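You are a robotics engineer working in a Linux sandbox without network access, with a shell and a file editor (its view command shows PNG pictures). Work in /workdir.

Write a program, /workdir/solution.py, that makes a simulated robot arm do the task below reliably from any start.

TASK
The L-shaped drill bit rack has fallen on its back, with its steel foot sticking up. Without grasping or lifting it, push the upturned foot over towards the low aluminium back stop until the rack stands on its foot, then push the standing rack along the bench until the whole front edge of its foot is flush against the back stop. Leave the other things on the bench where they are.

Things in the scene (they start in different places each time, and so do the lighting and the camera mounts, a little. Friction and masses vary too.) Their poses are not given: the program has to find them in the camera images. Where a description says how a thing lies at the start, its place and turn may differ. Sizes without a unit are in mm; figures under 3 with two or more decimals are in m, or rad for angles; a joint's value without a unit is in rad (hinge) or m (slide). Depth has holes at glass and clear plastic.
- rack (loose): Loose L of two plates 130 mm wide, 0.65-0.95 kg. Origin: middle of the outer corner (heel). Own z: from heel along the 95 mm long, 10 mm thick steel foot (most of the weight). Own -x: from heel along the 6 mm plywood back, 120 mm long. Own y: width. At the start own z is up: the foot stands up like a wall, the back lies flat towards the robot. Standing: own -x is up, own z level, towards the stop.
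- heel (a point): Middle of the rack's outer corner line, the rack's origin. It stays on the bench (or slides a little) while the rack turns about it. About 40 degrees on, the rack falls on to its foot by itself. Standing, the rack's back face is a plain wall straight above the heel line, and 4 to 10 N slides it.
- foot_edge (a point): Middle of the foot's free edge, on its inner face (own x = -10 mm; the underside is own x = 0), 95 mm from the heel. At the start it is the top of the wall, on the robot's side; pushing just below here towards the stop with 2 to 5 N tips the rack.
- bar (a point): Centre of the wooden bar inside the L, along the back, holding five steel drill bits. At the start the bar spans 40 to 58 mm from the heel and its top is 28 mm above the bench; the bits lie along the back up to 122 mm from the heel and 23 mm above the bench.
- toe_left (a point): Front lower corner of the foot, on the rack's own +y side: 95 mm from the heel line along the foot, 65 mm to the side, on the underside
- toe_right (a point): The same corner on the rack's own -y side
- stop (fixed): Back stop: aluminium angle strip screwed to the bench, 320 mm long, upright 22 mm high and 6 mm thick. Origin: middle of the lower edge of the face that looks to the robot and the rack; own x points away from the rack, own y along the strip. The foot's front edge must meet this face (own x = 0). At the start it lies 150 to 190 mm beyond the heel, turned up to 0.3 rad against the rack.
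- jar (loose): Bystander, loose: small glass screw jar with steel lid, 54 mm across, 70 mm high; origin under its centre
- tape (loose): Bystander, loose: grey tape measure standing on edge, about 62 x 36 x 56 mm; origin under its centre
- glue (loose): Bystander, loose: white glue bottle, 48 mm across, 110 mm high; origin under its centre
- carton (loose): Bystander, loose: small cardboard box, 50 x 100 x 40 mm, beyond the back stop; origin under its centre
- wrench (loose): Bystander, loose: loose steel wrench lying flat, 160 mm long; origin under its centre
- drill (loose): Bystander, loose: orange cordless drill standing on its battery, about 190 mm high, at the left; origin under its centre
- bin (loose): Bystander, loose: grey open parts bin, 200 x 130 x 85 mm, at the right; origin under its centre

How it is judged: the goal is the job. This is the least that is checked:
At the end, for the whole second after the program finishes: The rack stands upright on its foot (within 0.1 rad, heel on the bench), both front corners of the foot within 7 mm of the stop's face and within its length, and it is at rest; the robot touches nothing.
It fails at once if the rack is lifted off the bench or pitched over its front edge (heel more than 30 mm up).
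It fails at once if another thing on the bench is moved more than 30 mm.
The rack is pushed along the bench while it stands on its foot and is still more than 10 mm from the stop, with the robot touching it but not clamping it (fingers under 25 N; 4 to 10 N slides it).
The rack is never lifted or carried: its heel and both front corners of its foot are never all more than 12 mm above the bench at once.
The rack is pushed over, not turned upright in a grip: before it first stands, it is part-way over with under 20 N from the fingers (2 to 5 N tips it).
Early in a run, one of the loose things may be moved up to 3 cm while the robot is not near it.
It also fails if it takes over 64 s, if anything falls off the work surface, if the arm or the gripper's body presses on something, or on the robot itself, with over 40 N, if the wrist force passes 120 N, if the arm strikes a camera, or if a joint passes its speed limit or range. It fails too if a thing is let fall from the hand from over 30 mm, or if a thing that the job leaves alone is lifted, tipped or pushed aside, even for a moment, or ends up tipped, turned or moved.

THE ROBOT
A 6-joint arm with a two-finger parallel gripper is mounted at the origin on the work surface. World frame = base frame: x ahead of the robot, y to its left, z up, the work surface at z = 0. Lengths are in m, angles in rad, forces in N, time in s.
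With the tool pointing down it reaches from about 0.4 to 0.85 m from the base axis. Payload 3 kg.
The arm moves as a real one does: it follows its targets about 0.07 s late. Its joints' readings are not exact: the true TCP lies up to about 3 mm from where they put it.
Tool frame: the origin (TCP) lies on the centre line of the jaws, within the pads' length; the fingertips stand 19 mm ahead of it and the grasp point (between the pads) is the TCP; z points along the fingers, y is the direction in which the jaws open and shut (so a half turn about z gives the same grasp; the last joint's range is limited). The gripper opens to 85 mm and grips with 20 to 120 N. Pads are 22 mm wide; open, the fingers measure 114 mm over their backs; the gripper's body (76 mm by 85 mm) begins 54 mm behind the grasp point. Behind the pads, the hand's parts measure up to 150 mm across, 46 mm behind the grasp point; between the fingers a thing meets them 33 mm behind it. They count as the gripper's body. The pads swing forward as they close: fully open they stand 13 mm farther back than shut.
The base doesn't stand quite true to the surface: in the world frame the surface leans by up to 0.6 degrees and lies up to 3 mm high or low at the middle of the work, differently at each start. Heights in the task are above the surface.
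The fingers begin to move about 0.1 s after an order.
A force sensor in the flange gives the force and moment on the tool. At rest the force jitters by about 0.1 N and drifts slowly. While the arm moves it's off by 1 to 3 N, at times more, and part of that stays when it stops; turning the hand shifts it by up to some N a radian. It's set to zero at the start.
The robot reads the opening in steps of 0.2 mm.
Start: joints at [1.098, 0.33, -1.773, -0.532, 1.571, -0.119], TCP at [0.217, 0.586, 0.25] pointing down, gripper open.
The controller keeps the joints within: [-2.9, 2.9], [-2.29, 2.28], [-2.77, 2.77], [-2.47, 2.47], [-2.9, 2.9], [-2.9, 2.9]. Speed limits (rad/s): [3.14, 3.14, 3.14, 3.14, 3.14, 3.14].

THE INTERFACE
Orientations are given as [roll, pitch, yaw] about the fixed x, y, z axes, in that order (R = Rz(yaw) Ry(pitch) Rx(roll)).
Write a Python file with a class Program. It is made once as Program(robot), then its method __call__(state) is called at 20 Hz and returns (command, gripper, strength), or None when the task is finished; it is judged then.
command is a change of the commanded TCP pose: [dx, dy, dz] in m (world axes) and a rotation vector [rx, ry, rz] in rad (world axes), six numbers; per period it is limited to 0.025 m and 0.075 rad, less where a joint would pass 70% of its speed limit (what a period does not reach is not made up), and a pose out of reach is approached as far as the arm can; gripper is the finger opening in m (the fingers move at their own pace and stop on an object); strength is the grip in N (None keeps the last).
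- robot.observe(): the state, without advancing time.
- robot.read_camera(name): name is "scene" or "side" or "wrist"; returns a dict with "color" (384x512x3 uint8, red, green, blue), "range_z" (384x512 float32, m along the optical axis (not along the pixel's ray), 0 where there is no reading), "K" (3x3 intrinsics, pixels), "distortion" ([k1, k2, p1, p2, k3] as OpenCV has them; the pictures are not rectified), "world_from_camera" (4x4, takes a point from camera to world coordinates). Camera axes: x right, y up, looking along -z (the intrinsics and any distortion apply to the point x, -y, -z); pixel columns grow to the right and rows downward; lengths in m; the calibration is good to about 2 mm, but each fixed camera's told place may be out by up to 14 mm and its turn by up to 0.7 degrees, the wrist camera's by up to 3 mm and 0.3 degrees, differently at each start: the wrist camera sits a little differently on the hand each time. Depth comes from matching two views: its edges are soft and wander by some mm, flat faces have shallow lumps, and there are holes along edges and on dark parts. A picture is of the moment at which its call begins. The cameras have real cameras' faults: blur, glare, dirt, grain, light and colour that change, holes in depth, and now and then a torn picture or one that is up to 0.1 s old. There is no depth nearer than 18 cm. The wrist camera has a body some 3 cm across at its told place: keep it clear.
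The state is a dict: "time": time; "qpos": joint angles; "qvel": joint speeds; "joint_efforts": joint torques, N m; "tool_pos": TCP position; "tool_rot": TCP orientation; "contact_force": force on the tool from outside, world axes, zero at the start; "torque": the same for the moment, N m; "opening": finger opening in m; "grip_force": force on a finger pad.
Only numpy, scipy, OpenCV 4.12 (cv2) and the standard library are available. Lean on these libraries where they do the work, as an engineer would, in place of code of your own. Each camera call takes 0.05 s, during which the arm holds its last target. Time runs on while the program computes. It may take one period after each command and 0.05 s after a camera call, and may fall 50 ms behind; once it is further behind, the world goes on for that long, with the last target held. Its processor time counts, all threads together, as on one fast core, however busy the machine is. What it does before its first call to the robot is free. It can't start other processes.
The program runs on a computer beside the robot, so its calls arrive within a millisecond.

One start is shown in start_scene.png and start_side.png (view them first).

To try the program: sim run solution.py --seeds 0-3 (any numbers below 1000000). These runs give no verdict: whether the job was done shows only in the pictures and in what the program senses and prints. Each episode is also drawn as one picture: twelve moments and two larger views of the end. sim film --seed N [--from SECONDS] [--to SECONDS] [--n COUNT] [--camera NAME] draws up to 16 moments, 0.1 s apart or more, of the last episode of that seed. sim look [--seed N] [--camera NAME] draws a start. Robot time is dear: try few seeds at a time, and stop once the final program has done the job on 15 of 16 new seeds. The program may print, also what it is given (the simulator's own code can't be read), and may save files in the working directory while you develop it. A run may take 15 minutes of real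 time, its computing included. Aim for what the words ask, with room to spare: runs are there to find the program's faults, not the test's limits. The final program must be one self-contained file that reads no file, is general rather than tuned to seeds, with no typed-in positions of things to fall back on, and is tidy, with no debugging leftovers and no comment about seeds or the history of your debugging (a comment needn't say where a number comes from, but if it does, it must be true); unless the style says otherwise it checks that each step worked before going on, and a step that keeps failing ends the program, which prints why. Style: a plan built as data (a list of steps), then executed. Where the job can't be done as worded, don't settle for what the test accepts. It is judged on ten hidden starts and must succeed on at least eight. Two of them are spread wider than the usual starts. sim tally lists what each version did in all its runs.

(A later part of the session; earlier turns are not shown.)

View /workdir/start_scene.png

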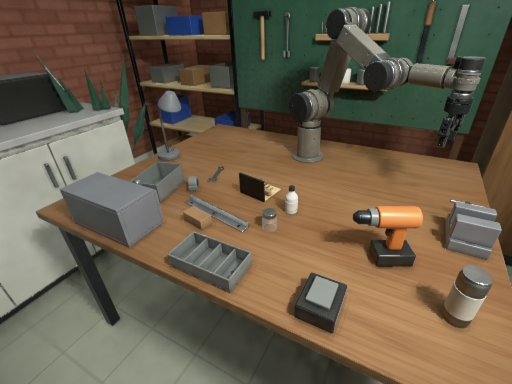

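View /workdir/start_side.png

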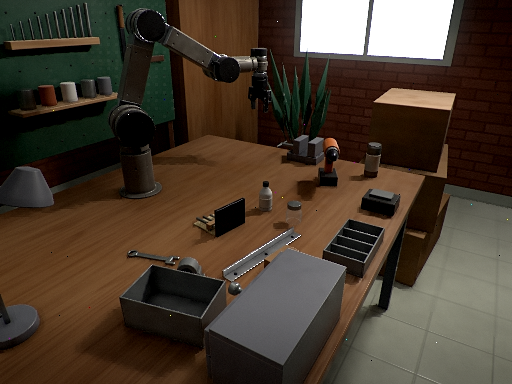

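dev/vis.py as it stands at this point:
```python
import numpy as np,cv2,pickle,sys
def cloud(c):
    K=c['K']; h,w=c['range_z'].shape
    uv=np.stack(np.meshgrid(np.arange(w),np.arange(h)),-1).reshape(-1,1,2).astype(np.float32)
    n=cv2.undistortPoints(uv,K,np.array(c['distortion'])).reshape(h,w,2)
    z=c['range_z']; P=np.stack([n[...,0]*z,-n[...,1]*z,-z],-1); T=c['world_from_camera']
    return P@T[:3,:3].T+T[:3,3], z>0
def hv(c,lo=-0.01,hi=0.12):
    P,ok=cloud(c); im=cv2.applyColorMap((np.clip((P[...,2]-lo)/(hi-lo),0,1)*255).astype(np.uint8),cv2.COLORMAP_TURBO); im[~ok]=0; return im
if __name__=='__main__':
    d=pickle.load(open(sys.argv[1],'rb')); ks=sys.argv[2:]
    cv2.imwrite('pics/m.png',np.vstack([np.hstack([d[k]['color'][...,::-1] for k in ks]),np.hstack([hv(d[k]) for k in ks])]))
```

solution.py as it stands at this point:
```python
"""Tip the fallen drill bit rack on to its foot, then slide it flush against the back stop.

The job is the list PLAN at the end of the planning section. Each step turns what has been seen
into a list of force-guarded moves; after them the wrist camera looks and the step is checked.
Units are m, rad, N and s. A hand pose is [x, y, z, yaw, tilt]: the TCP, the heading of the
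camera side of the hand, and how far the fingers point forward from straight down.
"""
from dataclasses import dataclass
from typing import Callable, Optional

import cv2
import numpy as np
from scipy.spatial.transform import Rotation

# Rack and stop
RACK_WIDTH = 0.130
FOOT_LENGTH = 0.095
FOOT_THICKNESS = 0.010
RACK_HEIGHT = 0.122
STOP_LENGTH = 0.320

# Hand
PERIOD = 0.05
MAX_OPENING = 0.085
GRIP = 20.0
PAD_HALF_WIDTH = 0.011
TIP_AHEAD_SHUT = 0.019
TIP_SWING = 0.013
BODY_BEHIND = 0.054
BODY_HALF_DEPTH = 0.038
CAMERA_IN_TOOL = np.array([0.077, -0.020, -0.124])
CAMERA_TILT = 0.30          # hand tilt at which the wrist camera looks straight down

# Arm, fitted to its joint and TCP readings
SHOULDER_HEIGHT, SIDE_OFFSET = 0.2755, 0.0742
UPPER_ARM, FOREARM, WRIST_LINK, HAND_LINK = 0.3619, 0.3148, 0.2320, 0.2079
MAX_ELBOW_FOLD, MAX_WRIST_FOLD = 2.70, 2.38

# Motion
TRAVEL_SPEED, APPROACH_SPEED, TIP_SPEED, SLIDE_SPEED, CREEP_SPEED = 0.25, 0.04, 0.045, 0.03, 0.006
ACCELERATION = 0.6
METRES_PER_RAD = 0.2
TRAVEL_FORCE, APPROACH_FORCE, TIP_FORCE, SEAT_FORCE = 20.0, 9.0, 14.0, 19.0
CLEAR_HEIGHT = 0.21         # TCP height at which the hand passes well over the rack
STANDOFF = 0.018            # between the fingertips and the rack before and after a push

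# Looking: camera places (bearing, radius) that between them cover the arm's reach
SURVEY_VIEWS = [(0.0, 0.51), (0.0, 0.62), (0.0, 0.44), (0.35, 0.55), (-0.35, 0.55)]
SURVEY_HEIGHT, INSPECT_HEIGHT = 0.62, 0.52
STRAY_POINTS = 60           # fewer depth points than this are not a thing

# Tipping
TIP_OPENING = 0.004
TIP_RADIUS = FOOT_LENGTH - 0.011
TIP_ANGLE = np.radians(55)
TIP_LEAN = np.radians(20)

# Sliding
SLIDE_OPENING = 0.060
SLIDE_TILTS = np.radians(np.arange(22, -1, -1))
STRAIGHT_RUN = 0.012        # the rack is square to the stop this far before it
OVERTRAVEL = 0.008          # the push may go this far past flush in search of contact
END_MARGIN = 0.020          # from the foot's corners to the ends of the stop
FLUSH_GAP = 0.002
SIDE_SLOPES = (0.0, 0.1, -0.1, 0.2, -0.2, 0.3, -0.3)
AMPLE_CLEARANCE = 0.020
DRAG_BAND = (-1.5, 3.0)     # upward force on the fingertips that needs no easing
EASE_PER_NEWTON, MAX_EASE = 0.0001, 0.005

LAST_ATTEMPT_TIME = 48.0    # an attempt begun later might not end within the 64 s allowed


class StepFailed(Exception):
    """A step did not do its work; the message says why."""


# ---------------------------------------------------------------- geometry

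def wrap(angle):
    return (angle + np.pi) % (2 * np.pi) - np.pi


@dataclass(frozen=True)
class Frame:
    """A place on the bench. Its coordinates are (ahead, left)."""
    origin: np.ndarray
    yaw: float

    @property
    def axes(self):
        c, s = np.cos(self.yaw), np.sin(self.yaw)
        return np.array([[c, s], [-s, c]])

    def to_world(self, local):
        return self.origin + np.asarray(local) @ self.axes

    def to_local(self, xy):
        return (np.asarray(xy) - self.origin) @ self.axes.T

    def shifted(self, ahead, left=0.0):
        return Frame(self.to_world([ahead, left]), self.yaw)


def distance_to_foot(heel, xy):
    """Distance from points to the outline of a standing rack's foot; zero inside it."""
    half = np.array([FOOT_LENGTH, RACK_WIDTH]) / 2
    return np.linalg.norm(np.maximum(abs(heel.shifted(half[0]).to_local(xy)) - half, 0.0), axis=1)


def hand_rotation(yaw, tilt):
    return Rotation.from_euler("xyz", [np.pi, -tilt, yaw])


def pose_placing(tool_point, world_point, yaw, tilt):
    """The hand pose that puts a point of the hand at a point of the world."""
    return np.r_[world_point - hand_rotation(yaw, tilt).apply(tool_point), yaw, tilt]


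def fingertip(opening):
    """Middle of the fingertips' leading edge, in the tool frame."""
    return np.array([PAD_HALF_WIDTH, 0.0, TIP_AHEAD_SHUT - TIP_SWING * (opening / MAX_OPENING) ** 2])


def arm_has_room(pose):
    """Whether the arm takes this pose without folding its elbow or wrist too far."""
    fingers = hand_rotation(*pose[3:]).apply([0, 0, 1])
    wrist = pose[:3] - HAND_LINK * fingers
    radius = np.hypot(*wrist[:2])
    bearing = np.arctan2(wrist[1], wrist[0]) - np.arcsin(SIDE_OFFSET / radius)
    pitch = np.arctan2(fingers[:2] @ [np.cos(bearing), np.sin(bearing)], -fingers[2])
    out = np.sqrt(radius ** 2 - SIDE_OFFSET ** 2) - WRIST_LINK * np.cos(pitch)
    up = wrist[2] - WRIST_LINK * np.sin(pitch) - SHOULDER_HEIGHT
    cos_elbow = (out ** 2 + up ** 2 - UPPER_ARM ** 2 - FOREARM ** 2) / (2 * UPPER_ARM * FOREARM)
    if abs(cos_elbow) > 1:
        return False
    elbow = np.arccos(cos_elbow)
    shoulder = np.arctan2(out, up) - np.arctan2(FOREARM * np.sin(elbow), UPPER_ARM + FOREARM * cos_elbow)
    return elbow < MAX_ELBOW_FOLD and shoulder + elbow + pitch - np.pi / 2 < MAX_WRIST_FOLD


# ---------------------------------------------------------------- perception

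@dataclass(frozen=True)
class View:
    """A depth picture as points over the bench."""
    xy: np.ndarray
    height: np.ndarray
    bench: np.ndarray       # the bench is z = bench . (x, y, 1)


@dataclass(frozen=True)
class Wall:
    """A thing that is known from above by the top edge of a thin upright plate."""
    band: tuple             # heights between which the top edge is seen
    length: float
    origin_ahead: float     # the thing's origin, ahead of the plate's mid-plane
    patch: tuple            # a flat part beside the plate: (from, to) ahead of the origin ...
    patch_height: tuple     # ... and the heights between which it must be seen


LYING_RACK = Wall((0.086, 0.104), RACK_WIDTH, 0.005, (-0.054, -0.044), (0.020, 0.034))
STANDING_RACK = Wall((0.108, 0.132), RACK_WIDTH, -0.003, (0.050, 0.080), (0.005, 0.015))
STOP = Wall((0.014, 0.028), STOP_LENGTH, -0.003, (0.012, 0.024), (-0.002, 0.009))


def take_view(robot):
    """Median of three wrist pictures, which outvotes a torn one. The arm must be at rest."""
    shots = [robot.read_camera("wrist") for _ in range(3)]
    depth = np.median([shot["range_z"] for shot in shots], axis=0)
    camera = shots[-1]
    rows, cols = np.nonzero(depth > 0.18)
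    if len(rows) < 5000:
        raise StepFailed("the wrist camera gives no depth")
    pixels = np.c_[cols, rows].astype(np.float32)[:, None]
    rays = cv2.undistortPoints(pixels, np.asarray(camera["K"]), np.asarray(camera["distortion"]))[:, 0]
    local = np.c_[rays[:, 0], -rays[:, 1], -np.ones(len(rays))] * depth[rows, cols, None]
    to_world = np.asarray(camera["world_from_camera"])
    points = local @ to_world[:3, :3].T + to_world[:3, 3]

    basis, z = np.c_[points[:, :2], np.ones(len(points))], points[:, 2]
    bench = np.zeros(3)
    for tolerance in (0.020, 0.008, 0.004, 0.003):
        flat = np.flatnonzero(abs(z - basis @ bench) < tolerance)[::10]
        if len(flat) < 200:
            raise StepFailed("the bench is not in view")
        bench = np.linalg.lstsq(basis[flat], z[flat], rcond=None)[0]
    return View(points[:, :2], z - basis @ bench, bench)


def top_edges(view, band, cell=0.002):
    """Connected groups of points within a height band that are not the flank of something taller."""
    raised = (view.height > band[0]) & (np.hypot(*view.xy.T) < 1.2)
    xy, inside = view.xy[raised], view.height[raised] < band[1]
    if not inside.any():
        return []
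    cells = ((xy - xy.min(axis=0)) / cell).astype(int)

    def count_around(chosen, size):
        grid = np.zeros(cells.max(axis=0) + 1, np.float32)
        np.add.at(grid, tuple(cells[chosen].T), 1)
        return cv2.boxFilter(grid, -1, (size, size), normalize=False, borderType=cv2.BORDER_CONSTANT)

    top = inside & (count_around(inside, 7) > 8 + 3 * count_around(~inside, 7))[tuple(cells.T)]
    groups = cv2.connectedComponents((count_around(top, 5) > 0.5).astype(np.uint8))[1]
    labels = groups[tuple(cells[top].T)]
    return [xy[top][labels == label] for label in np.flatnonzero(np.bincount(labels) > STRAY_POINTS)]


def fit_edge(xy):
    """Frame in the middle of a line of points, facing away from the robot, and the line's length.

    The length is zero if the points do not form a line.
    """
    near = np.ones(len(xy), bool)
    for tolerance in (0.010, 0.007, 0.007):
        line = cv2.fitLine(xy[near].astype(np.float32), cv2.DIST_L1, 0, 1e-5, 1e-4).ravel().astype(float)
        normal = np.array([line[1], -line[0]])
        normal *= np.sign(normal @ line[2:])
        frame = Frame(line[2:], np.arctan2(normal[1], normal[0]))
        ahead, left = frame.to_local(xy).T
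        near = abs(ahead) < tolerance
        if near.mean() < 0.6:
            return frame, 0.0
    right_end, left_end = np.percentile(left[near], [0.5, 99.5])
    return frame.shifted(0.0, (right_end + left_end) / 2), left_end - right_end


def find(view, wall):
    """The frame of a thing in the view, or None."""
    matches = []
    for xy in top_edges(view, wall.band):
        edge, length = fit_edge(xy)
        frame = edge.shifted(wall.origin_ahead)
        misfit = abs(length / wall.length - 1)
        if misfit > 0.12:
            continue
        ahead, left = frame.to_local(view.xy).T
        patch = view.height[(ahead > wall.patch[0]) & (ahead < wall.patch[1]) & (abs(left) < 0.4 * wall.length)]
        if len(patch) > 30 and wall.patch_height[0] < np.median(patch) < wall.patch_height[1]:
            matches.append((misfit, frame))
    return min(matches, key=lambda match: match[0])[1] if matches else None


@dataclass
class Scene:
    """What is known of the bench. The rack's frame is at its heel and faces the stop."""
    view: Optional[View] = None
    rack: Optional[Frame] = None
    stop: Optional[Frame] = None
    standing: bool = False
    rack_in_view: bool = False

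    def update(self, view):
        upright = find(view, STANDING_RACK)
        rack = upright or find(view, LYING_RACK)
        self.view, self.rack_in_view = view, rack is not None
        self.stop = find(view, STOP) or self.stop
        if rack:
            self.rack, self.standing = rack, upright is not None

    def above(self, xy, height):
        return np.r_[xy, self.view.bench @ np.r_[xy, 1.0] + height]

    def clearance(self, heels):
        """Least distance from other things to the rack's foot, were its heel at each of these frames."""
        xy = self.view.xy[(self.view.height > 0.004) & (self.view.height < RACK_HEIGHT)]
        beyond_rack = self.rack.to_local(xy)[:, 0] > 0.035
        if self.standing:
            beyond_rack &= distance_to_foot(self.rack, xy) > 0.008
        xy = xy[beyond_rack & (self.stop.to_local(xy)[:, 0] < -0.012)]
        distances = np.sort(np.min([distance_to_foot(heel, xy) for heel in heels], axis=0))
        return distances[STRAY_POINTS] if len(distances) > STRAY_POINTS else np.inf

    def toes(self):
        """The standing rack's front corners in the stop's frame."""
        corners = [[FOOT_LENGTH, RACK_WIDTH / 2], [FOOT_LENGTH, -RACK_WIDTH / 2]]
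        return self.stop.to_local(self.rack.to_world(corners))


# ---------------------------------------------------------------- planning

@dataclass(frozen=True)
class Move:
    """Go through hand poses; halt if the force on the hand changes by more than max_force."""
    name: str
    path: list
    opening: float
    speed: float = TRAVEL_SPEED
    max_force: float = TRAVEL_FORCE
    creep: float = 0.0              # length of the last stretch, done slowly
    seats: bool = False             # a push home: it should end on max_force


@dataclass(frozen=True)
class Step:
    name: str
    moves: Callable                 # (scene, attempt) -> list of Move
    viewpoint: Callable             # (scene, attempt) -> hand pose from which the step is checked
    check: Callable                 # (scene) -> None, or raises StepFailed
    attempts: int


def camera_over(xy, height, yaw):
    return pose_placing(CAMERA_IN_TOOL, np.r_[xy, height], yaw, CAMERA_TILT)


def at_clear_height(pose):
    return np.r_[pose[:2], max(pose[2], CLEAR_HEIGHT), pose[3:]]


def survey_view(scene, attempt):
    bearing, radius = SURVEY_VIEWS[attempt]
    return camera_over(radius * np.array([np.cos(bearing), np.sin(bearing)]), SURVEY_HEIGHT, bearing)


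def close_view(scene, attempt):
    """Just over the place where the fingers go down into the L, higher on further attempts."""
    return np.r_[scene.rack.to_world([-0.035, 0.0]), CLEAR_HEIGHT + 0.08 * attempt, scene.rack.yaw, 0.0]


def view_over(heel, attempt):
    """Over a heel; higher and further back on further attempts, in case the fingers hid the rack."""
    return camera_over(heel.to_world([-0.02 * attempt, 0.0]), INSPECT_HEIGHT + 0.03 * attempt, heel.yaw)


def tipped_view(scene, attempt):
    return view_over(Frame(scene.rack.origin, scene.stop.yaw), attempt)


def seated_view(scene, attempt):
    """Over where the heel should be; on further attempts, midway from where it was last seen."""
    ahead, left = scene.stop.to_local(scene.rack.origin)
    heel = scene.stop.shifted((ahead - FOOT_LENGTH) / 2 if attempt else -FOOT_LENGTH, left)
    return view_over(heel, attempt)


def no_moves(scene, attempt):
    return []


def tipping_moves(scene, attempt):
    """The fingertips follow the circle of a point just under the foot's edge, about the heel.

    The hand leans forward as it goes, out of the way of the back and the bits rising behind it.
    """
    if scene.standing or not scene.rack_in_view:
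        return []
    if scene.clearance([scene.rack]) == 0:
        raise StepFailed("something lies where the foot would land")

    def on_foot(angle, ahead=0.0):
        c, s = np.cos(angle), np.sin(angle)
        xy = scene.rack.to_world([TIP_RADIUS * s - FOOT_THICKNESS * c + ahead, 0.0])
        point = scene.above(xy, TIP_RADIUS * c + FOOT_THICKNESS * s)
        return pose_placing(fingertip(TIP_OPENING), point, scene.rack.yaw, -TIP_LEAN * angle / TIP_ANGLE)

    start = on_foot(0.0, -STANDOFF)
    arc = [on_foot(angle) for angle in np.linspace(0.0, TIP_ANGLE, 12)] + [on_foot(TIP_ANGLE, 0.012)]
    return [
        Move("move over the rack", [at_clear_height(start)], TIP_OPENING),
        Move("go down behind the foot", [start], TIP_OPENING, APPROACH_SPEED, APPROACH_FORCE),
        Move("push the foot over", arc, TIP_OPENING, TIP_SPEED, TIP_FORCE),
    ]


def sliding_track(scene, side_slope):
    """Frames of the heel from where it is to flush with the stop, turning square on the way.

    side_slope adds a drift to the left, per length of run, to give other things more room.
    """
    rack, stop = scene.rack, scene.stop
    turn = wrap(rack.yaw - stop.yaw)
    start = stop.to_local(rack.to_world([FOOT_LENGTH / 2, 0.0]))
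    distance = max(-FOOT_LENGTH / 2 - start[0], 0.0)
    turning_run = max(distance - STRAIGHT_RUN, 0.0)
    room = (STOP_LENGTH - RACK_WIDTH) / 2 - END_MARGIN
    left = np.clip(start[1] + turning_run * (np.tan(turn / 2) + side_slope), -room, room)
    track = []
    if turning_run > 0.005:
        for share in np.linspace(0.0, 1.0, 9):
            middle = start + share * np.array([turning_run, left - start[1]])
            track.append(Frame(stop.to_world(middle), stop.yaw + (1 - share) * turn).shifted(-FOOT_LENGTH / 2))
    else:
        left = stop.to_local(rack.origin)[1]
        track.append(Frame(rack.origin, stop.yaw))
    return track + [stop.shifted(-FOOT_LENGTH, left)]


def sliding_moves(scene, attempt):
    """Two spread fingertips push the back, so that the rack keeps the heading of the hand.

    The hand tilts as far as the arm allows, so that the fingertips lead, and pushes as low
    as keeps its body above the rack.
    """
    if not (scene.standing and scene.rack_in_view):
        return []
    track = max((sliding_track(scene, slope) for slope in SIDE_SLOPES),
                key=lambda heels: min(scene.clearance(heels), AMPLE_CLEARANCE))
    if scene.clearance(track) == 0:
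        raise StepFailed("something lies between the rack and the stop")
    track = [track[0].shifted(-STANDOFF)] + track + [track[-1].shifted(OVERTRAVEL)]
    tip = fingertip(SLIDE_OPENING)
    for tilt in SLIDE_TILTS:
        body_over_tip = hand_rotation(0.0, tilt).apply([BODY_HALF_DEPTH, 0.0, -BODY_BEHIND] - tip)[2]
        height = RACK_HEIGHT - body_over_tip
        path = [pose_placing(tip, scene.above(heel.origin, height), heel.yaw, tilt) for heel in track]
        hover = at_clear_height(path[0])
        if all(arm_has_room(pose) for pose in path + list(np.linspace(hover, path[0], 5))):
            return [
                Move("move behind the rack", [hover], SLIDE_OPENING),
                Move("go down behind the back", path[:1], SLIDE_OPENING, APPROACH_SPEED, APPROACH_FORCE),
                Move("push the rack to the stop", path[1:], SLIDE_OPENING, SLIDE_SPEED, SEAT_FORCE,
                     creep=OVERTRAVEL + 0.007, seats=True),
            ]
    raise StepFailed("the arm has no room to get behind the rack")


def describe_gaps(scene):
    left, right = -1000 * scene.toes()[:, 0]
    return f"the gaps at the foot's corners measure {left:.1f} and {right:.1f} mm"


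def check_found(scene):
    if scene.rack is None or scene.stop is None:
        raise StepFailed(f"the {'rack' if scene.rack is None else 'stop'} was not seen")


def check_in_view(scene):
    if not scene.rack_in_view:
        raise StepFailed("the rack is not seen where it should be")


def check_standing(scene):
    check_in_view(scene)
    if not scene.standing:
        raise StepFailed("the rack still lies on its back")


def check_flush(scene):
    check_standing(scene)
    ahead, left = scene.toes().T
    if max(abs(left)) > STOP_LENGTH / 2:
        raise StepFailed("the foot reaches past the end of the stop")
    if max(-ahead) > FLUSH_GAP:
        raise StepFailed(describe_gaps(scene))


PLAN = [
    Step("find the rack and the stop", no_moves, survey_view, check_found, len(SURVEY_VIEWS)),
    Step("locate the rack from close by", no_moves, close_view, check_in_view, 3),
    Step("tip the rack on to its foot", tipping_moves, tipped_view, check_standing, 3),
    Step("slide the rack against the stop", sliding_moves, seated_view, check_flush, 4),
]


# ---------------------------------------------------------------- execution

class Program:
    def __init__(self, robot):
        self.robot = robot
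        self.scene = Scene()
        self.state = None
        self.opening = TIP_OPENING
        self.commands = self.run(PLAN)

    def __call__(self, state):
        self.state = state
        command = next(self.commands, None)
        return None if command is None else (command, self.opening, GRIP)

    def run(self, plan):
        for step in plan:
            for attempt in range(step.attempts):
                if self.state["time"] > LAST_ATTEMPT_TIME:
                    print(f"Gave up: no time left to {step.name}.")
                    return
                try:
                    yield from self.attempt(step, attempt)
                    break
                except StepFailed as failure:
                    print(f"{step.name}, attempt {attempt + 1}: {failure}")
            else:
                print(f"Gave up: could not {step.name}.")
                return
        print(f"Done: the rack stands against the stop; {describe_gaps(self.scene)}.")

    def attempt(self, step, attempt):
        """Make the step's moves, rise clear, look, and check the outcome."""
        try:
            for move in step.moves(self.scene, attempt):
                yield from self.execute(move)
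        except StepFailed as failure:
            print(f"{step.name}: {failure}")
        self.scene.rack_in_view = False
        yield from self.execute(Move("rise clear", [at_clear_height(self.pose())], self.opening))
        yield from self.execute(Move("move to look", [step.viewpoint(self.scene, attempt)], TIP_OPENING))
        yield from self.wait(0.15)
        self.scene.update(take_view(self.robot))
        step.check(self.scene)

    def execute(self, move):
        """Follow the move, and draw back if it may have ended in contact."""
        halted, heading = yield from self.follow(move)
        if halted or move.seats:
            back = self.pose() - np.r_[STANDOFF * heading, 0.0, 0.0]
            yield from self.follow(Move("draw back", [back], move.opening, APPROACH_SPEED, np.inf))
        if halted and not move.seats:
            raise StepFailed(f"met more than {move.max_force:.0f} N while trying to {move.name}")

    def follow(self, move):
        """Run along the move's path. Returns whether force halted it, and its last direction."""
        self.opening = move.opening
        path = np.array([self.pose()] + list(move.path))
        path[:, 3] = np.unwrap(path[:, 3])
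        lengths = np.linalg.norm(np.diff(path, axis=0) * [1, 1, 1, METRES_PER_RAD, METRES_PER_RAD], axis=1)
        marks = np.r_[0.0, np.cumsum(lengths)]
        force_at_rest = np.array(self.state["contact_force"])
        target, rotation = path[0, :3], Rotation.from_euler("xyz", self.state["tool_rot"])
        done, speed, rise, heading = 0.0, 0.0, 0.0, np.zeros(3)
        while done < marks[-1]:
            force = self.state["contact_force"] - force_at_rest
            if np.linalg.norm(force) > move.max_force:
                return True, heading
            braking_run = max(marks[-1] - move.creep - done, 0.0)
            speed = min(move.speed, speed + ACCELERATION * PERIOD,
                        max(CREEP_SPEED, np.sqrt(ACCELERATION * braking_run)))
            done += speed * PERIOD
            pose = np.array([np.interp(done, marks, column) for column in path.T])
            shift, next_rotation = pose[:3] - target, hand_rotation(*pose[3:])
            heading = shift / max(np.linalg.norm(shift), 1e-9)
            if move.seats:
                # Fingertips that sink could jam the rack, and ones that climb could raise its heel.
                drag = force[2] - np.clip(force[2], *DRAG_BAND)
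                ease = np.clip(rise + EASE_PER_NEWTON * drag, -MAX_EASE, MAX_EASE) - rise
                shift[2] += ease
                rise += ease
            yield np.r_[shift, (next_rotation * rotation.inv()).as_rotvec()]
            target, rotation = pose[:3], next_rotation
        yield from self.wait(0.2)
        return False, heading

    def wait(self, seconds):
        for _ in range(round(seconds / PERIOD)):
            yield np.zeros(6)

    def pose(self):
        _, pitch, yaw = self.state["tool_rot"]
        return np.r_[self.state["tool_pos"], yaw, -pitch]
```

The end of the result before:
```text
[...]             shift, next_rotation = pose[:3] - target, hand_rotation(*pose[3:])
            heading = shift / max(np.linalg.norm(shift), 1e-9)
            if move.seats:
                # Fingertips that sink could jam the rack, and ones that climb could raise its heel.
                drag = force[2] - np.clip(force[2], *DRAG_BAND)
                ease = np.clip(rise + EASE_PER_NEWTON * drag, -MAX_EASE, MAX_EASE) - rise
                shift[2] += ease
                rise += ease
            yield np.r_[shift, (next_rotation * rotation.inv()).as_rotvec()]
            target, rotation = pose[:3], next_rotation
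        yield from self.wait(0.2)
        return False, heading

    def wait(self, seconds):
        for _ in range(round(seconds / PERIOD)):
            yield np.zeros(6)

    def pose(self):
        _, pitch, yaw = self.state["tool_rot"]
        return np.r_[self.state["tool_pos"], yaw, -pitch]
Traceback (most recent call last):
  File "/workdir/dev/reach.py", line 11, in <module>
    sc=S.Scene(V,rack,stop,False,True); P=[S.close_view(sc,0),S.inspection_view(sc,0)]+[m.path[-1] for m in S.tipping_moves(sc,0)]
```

```bash
cd /workdir; python3 - <<'E'
s=open('solution.py').read()
def rep(a,b):
    global s
    assert s.count(a)==1,a
    s=s.replace(a,b)
rep("cover the arm's reach","cover the bench in front of the arm")
rep("""    The hand tilts as far as the arm allows, so that the fingertips lead, and pushes as low
    as keeps its body above the rack.""","""    The hand takes the greatest of SLIDE_TILTS that the arm has room for, so that the fingertips
    lead, and pushes as low as keeps its body above the back.""")
rep("count_around(top, 5)","count_around(top, 9)")
open('solution.py','w').write(s)
E
python3 dev/audit.py 2 3 4 5 6 7 9 && sim run solution.py --seeds 100-107
```

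```text
2 L:124/n678/p28 S:315/n1152/p4 | L:128/n3647/p28 | U:127/n779/p10 S:315/n2144/p4 | U:128/n796/p10 S:316/n1790/p4 | clear 30
3 L:125/n653/p28 S:317/n1098/p4 | L:129/n3696/p28 | U:127/n773/p10 S:318/n2221/p4 | U:129/n710/p10 S:316/n1884/p4 | clear 88
4 L:126/n572/p28 S:315/n1126/p4 | L:127/n3638/p28 | U:126/n854/p10 S:315/n2085/p4 | U:126/n728/p10 S:316/n1827/p4 | clear 88
5 L:124/n692/p28 S:317/n1176/p4 | L:128/n3687/p28 | U:126/n788/p10 S:315/n2056/p4 | U:129/n710/p10 S:316/n1748/p4 | clear 107
6 L:128/n818/p28 S:317/n1162/p4 | L:128/n3543/p28 | U:127/n792/p10 S:315/n1986/p4 | U:129/n839/p10 S:315/n1755/p4 | clear 33
7 L:127/n579/p28 S:317/n1084/p4 | L:129/n3839/p28 | L:126/n1175/p28 S:319/n2013/p4 | U:129/n660/p10 S:317/n1866/p4 | U:129/n888/p10 S:317/n1790/p4 | U:129/n629/p10 S:317/n1533/p4 | clear 112
9 L:128/n625/p28 S:315/n1056/p4 | L:128/n3575/p28 | L:127/n929/p28 S:315/n1742/p4 | U:126/n604/p10 S:316/n1619/p4 | U:129/n585/p10 S:319/n1508/p4 | U:128/n588/p10 S:320/n1501/p4 | clear 86
seed 100: ran (31.97 s, 0.12 s of it while the program computed)
  peaks (forces smoothed over 0.04 s; joint_speed as a share of its limit): {'wrist_N': 24.96, 'joint_speed': 0.42}
  printed:
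    Done: the rack stands against the stop; the gaps at the foot's corners measure -1.0 and -1.0 mm.
seed 101: ran (32.22 s, 0.17 s of it while the program computed)
  peaks (forces smoothed over 0.04 s; joint_speed as a share of its limit): {'wrist_N': 20.48, 'joint_speed': 0.45}
  printed:
    Done: the rack stands against the stop; the gaps at the foot's corners measure 0.3 and 0.7 mm.
seed 102: ran (30.96 s, 0.11 s of it while the program computed)
  peaks (forces smoothed over 0.04 s; joint_speed as a share of its limit): {'wrist_N': 21.47, 'joint_speed': 0.43}
  printed:
    Done: the rack stands against the stop; the gaps at the foot's corners measure -0.8 and 0.7 mm.
seed 103: ran (31.32 s, 0.17 s of it while the program computed)
  peaks (forces smoothed over 0.04 s; joint_speed as a share of its limit): {'wrist_N': 20.57, 'joint_speed': 0.41}
  printed:
    Done: the rack stands against the stop; the gaps at the foot's corners measure -0.9 and 0.2 mm.
seed 104: ran (31.82 s, 0.12 s of it while the program computed)
  peaks (forces smoothed over 0.04 s; joint_speed as a share of its limit): {'wrist_N': 22.87, 'joint_speed': 0.44}
  printed:
    Done: the rack stands against the stop; the gaps at the foot's corners measure -1.0 and -1.3 mm.
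seed 105: ran (31.27 s, 0.17 s of it while the program computed)
  peaks (forces smoothed over 0.04 s; joint_speed as a share of its limit): {'wrist_N': 24.31, 'joint_speed': 0.42}
  printed:
    Done: the rack stands against the stop; the gaps at the foot's corners measure -0.5 and -1.5 mm.
seed 106: ran (31.17 s, 0.17 s of it while the program computed)
  peaks (forces smoothed over 0.04 s; joint_speed as a share of its limit): {'wrist_N': 27.12, 'joint_speed': 0.43}
  printed:
    Done: the rack stands against the stop; the gaps at the foot's corners measure -0.3 and -0.1 mm.
seed 107: ran (32.36 s, 0.11 s of it while the program computed)
  peaks (forces smoothed over 0.04 s; joint_speed as a share of its limit): {'wrist_N': 24.45, 'joint_speed': 0.4}
  printed:
    Done: the rack stands against the stop; the gaps at the foot's corners measure -0.4 and -0.5 mm.
seed 100 drawn, picture: /workdir/pics/film_18_100.png
seed 101 drawn, picture: /workdir/pics/film_18_101.png
seed 102 drawn, picture: /workdir/pics/film_18_102.png
seed 103 drawn, picture: /workdir/pics/film_18_103.png
seed 104 drawn, picture: /workdir/pics/film_18_104.png
seed 105 drawn, picture: /workdir/pics/film_18_105.png
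seed 106 drawn, picture: /workdir/pics/film_18_106.png
seed 107 drawn, picture: /workdir/pics/film_18_107.png
8 run
```

```bash
cd /workdir; cat > dev/ends.py <<'E'
import sys,cv2,glob,numpy as np
T=[]
for s in sys.argv[1:]:
    im=cv2.imread(sorted(glob.glob(f'pics/film_*_{s}.png'))[-1])
    a=im[0:225,0:300][70:190,40:200]; b=im[450:675,900:1200][70:190,40:200]
    c=np.vstack([cv2.resize(x,(300,225),interpolation=cv2.INTER_CUBIC) for x in(a,b)])
    t=np.hstack([c,im[675:1125,0:600]]); cv2.putText(t,s,(5,22),0,.8,(0,255,255),2); T.append(t)
cv2.imwrite('pics/m.png',np.vstack([np.hstack(T[i:i+2]) for i in range(0,len(T),2)]))
E
python3 dev/ends.py 100 101 102 103 104 105 106 107
```

View /workdir/pics/m.png

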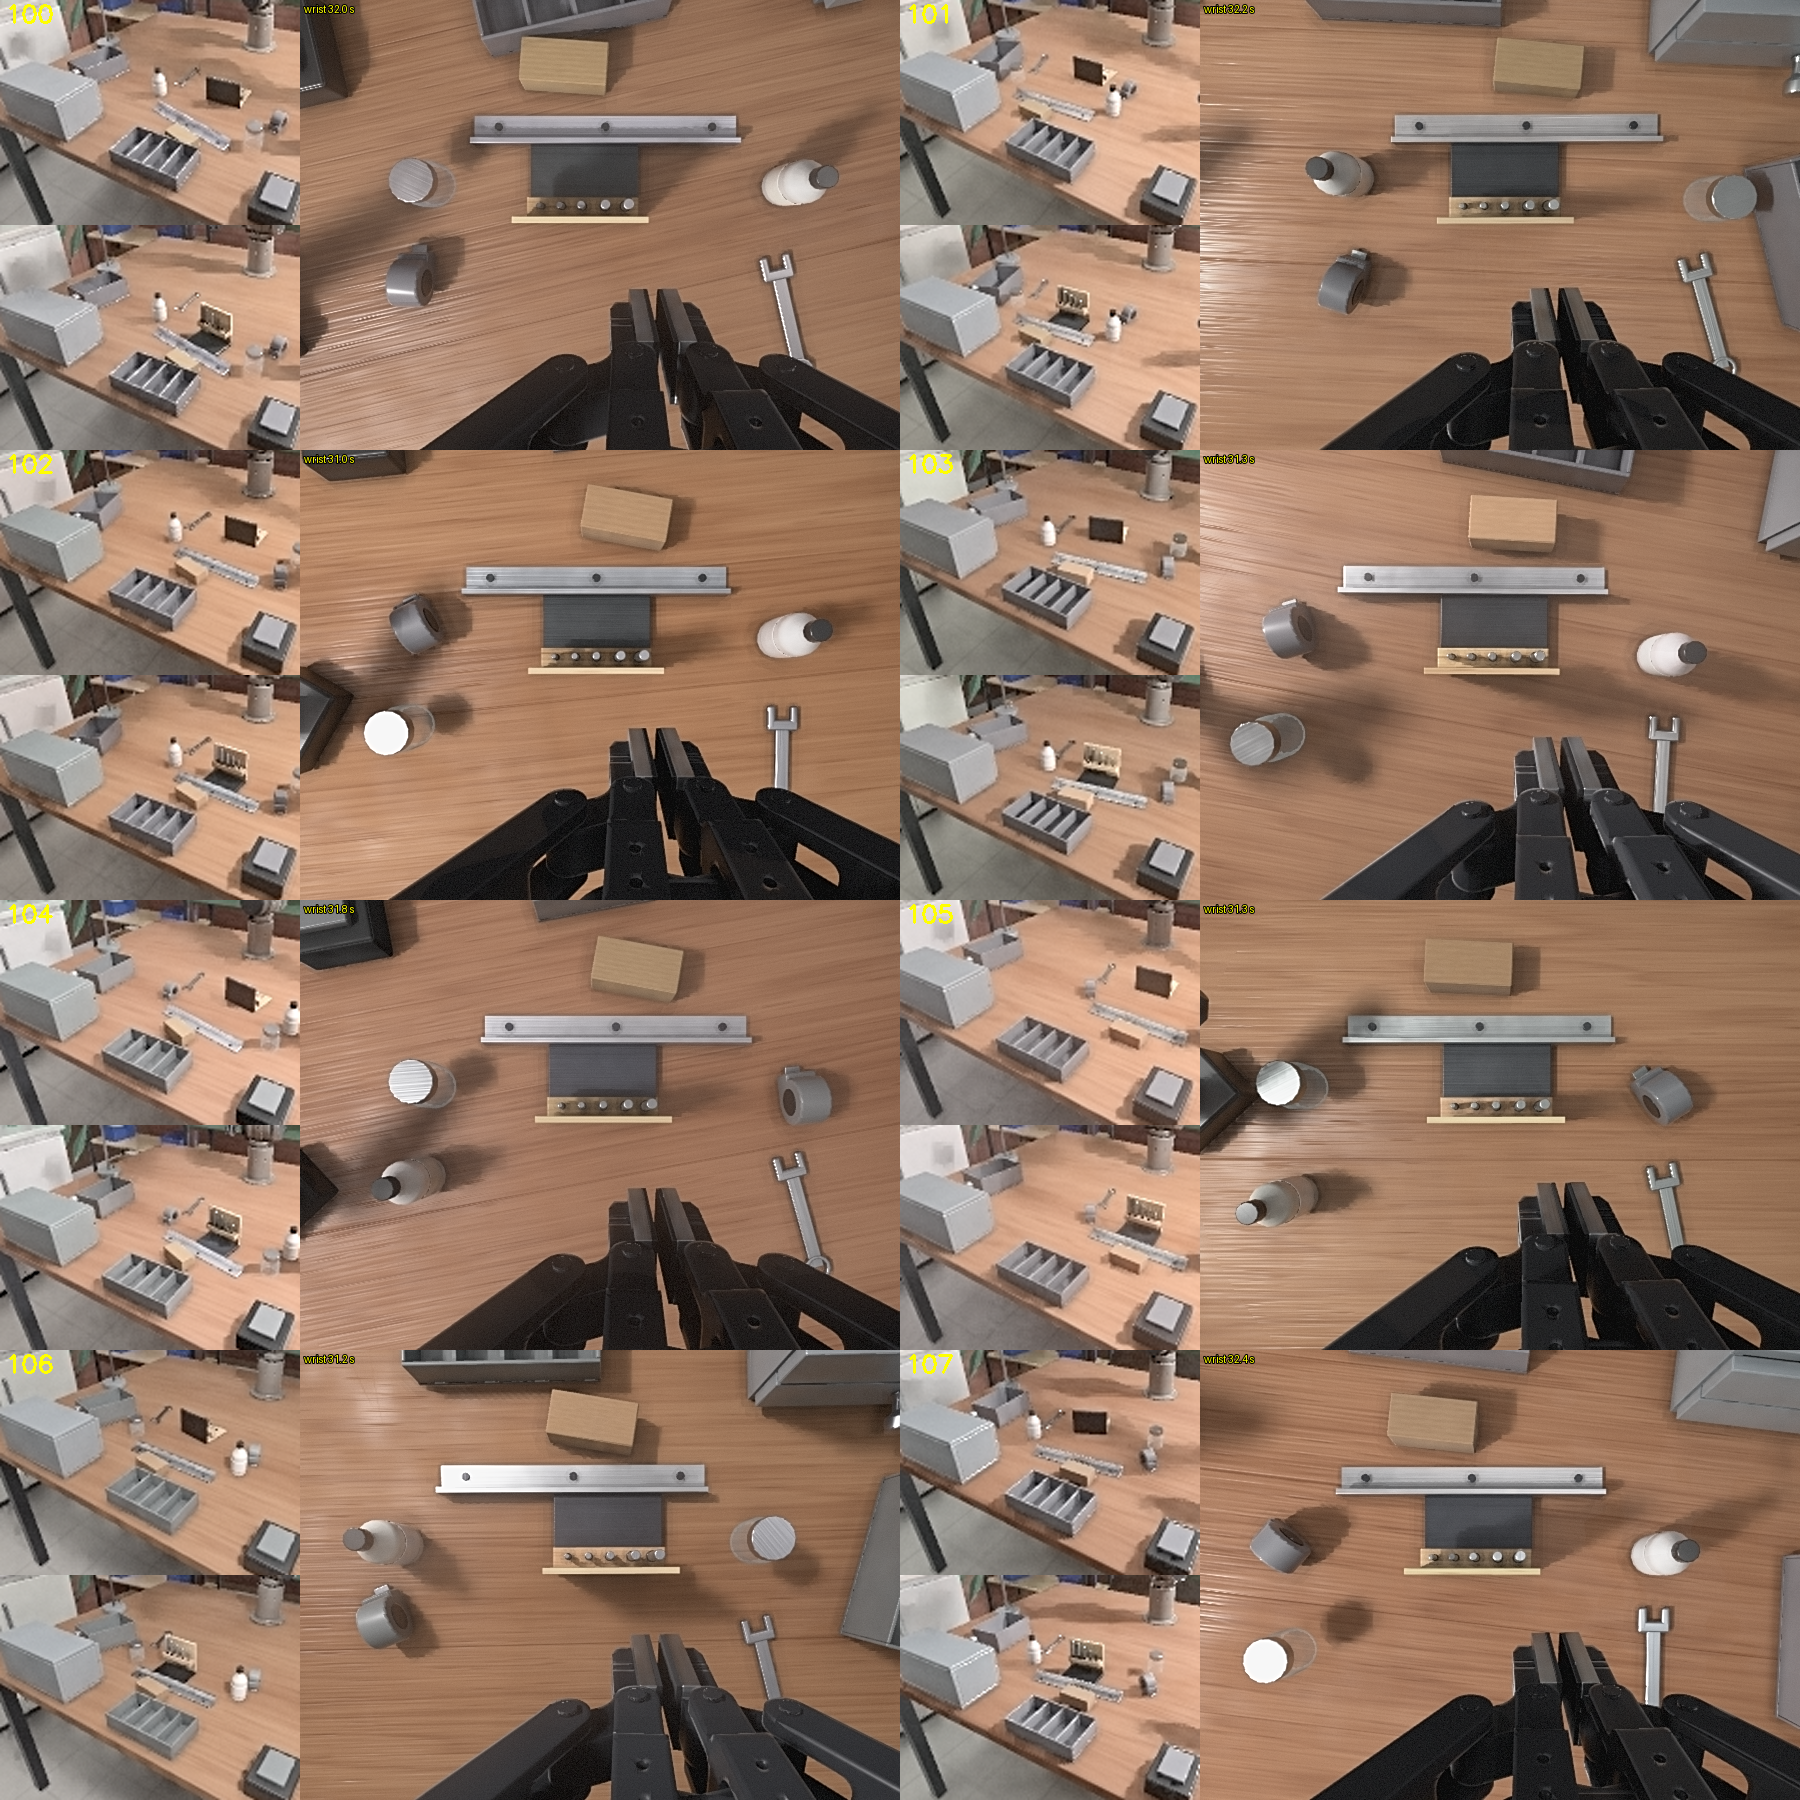

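```bash
cd /workdir; sim run solution.py --seeds 108-115 | grep -v drawn; python3 dev/ends.py 108 109 110 111 112 113 114 115; sim tally
```

View /workdir/pics/m.png

```text
seed 108: ran (32.52 s, 0.12 s of it while the program computed)
  peaks (forces smoothed over 0.04 s; joint_speed as a share of its limit): {'wrist_N': 23.49, 'joint_speed': 0.41}
  printed:
    Done: the rack stands against the stop; the gaps at the foot's corners measure 0.7 and 0.9 mm.
seed 109: ran (30.72 s, 0.12 s of it while the program computed)
  peaks (forces smoothed over 0.04 s; joint_speed as a share of its limit): {'wrist_N': 22.59, 'joint_speed': 0.44}
  printed:
    Done: the rack stands against the stop; the gaps at the foot's corners measure 0.4 and 0.2 mm.
seed 110: ran (54.92 s, 0.12 s of it while the program computed)
  peaks (forces smoothed over 0.04 s; joint_speed as a share of its limit): {'wrist_N': 22.35, 'joint_speed': 0.41}
  printed:
    slide the rack against the stop, attempt 1: the gaps at the foot's corners measure 1.3 and 3.2 mm
    slide the rack against the stop, attempt 2: the gaps at the foot's corners measure 1.8 and 2.5 mm
    Done: the rack stands against the stop; the gaps at the foot's corners measure 1.3 and 1.3 mm.
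seed 111: ran (32.32 s, 0.12 s of it while the program computed)
  peaks (forces smoothed over 0.04 s; joint_speed as a share of its limit): {'wrist_N': 19.77, 'joint_speed': 0.45}
  printed:
    Done: the rack stands against the stop; the gaps at the foot's corners measure 0.3 and 0.6 mm.
seed 112: ran (32.71 s, 0.16 s of it while the program computed)
  peaks (forces smoothed over 0.04 s; joint_speed as a share of its limit): {'wrist_N': 20.64, 'joint_speed': 0.4}
  printed:
    Done: the rack stands against the stop; the gaps at the foot's corners measure 0.3 and 0.2 mm.
seed 113: ran (31.57 s, 0.12 s of it while the program computed)
  peaks (forces smoothed over 0.04 s; joint_speed as a share of its limit): {'wrist_N': 24.68, 'joint_speed': 0.44}
  printed:
    Done: the rack stands against the stop; the gaps at the foot's corners measure -1.1 and 0.4 mm.
seed 114: ran (31.46 s, 0.16 s of it while the program computed)
  peaks (forces smoothed over 0.04 s; joint_speed as a share of its limit): {'wrist_N': 21.21, 'joint_speed': 0.42}
  printed:
    Done: the rack stands against the stop; the gaps at the foot's corners measure 0.4 and 0.3 mm.
seed 115: ran (31.56 s, 0.11 s of it while the program computed)
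  peaks (forces smoothed over 0.04 s; joint_speed as a share of its limit): {'wrist_N': 24.71, 'joint_speed': 0.41}
  printed:
    Done: the rack stands against the stop; the gaps at the foot's corners measure 0.3 and -1.5 mm.
8 run
version 1, dev/survey.py: 1 runs, on seeds 1; peak wrist force 3 N, highest fall 0 mm, largest shift of a thing to be left alone 0 mm
version 2, dev/survey2.py: 1 runs, on seeds 2; peak wrist force 1 N, highest fall 0 mm, largest shift of a thing to be left alone 0 mm
version 3, dev/logged.py: 1 runs, on seeds 2; peak wrist force 22 N, highest fall 0 mm, largest shift of a thing to be left alone 0 mm
version 4, dev/logged.py: 4 runs, on seeds 2-5; peak wrist force 26 N, highest fall 1 mm, largest shift of a thing to be left alone 0 mm
version 5, dev/fA.py: 1 runs, on seeds 6; peak wrist force 24 N, highest fall 1 mm, largest shift of a thing to be left alone 0 mm
version 6, dev/fB.py: 1 runs, on seeds 5; peak wrist force 50 N, highest fall 0 mm, largest shift of a thing to be left alone 0 mm
version 7, dev/fB.py: 1 runs, on seeds 5; peak wrist force 38 N, highest fall 1 mm, largest shift of a thing to be left alone 0 mm
version 8, solution.py as it stands: 16 runs, on seeds 100-115; peak wrist force 27 N, highest fall 1 mm, largest shift of a thing to be left alone 0 mm
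```

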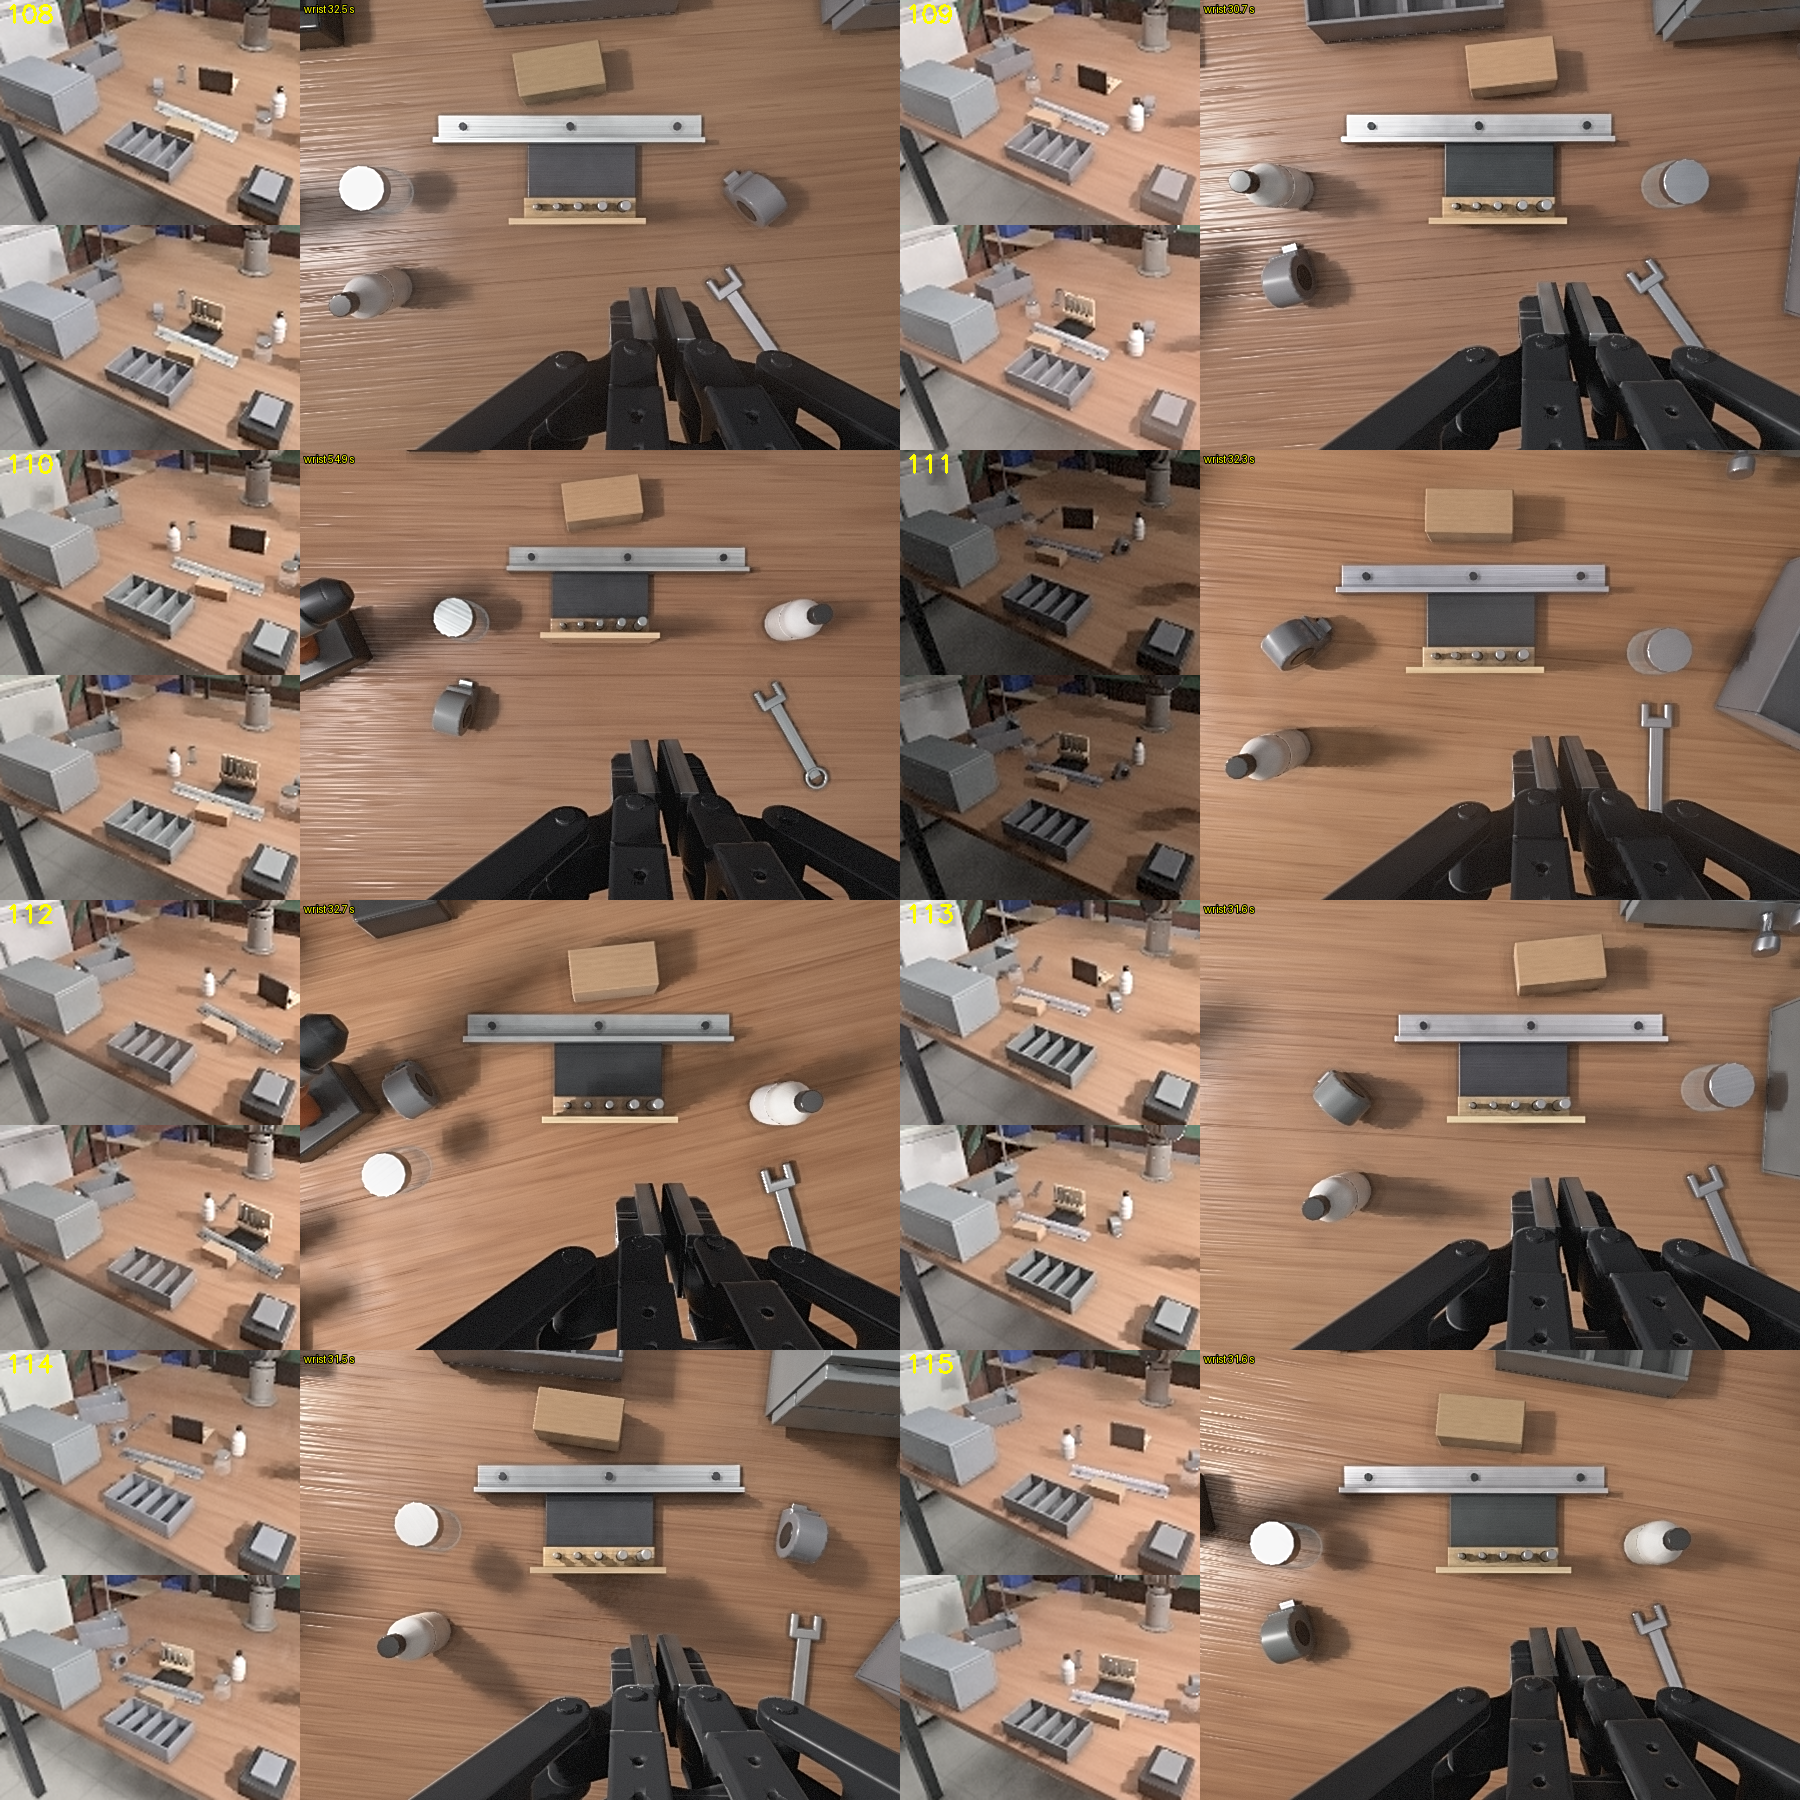

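```bash
cd /workdir; sim film --seed 110 --from 31.4 --to 54.8 --n 3 --camera wrist; python3 -c "
import cv2,glob,os
f=max(glob.glob('pics/part_*110.png'),key=os.path.getmtime); im=cv2.imread(f); print(im.shape)
cv2.imwrite('pics/m.png',cv2.resize(im[:im.shape[0]*3//5],None,fx=1.6,fy=1.6,interpolation=cv2.INTER_CUBIC))"; rm -rf __pycache__
```

View /workdir/pics/m.png

```text
picture: /workdir/pics/part_1_110.png
(900, 1200, 3)
```

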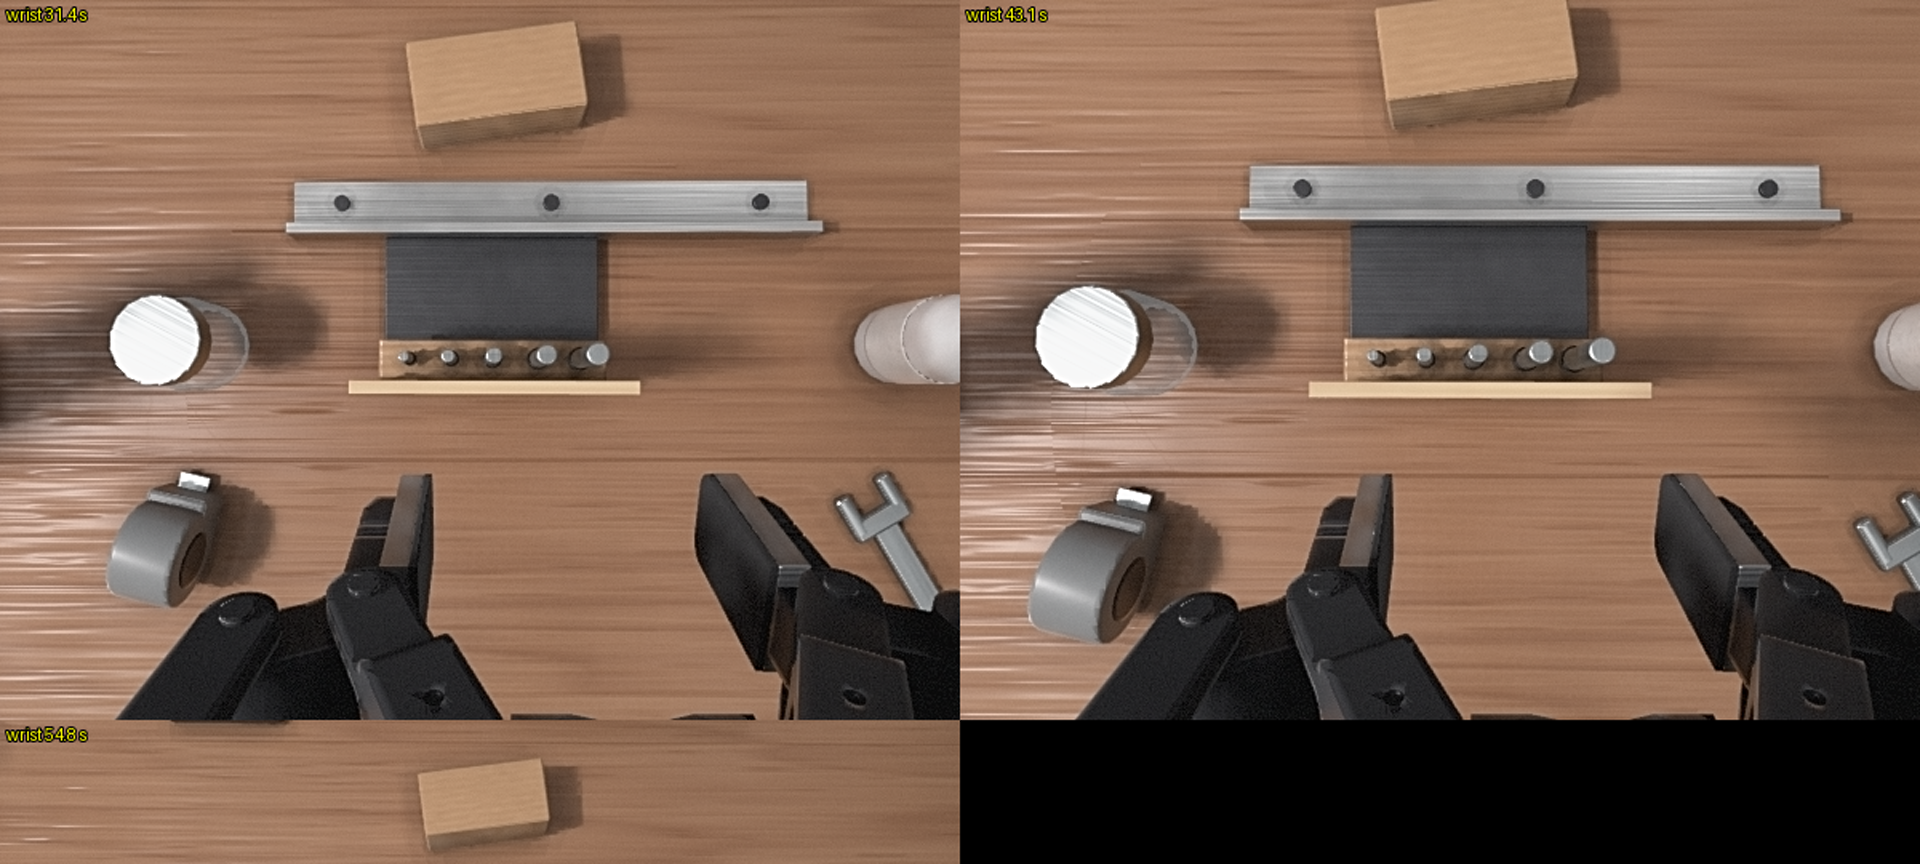

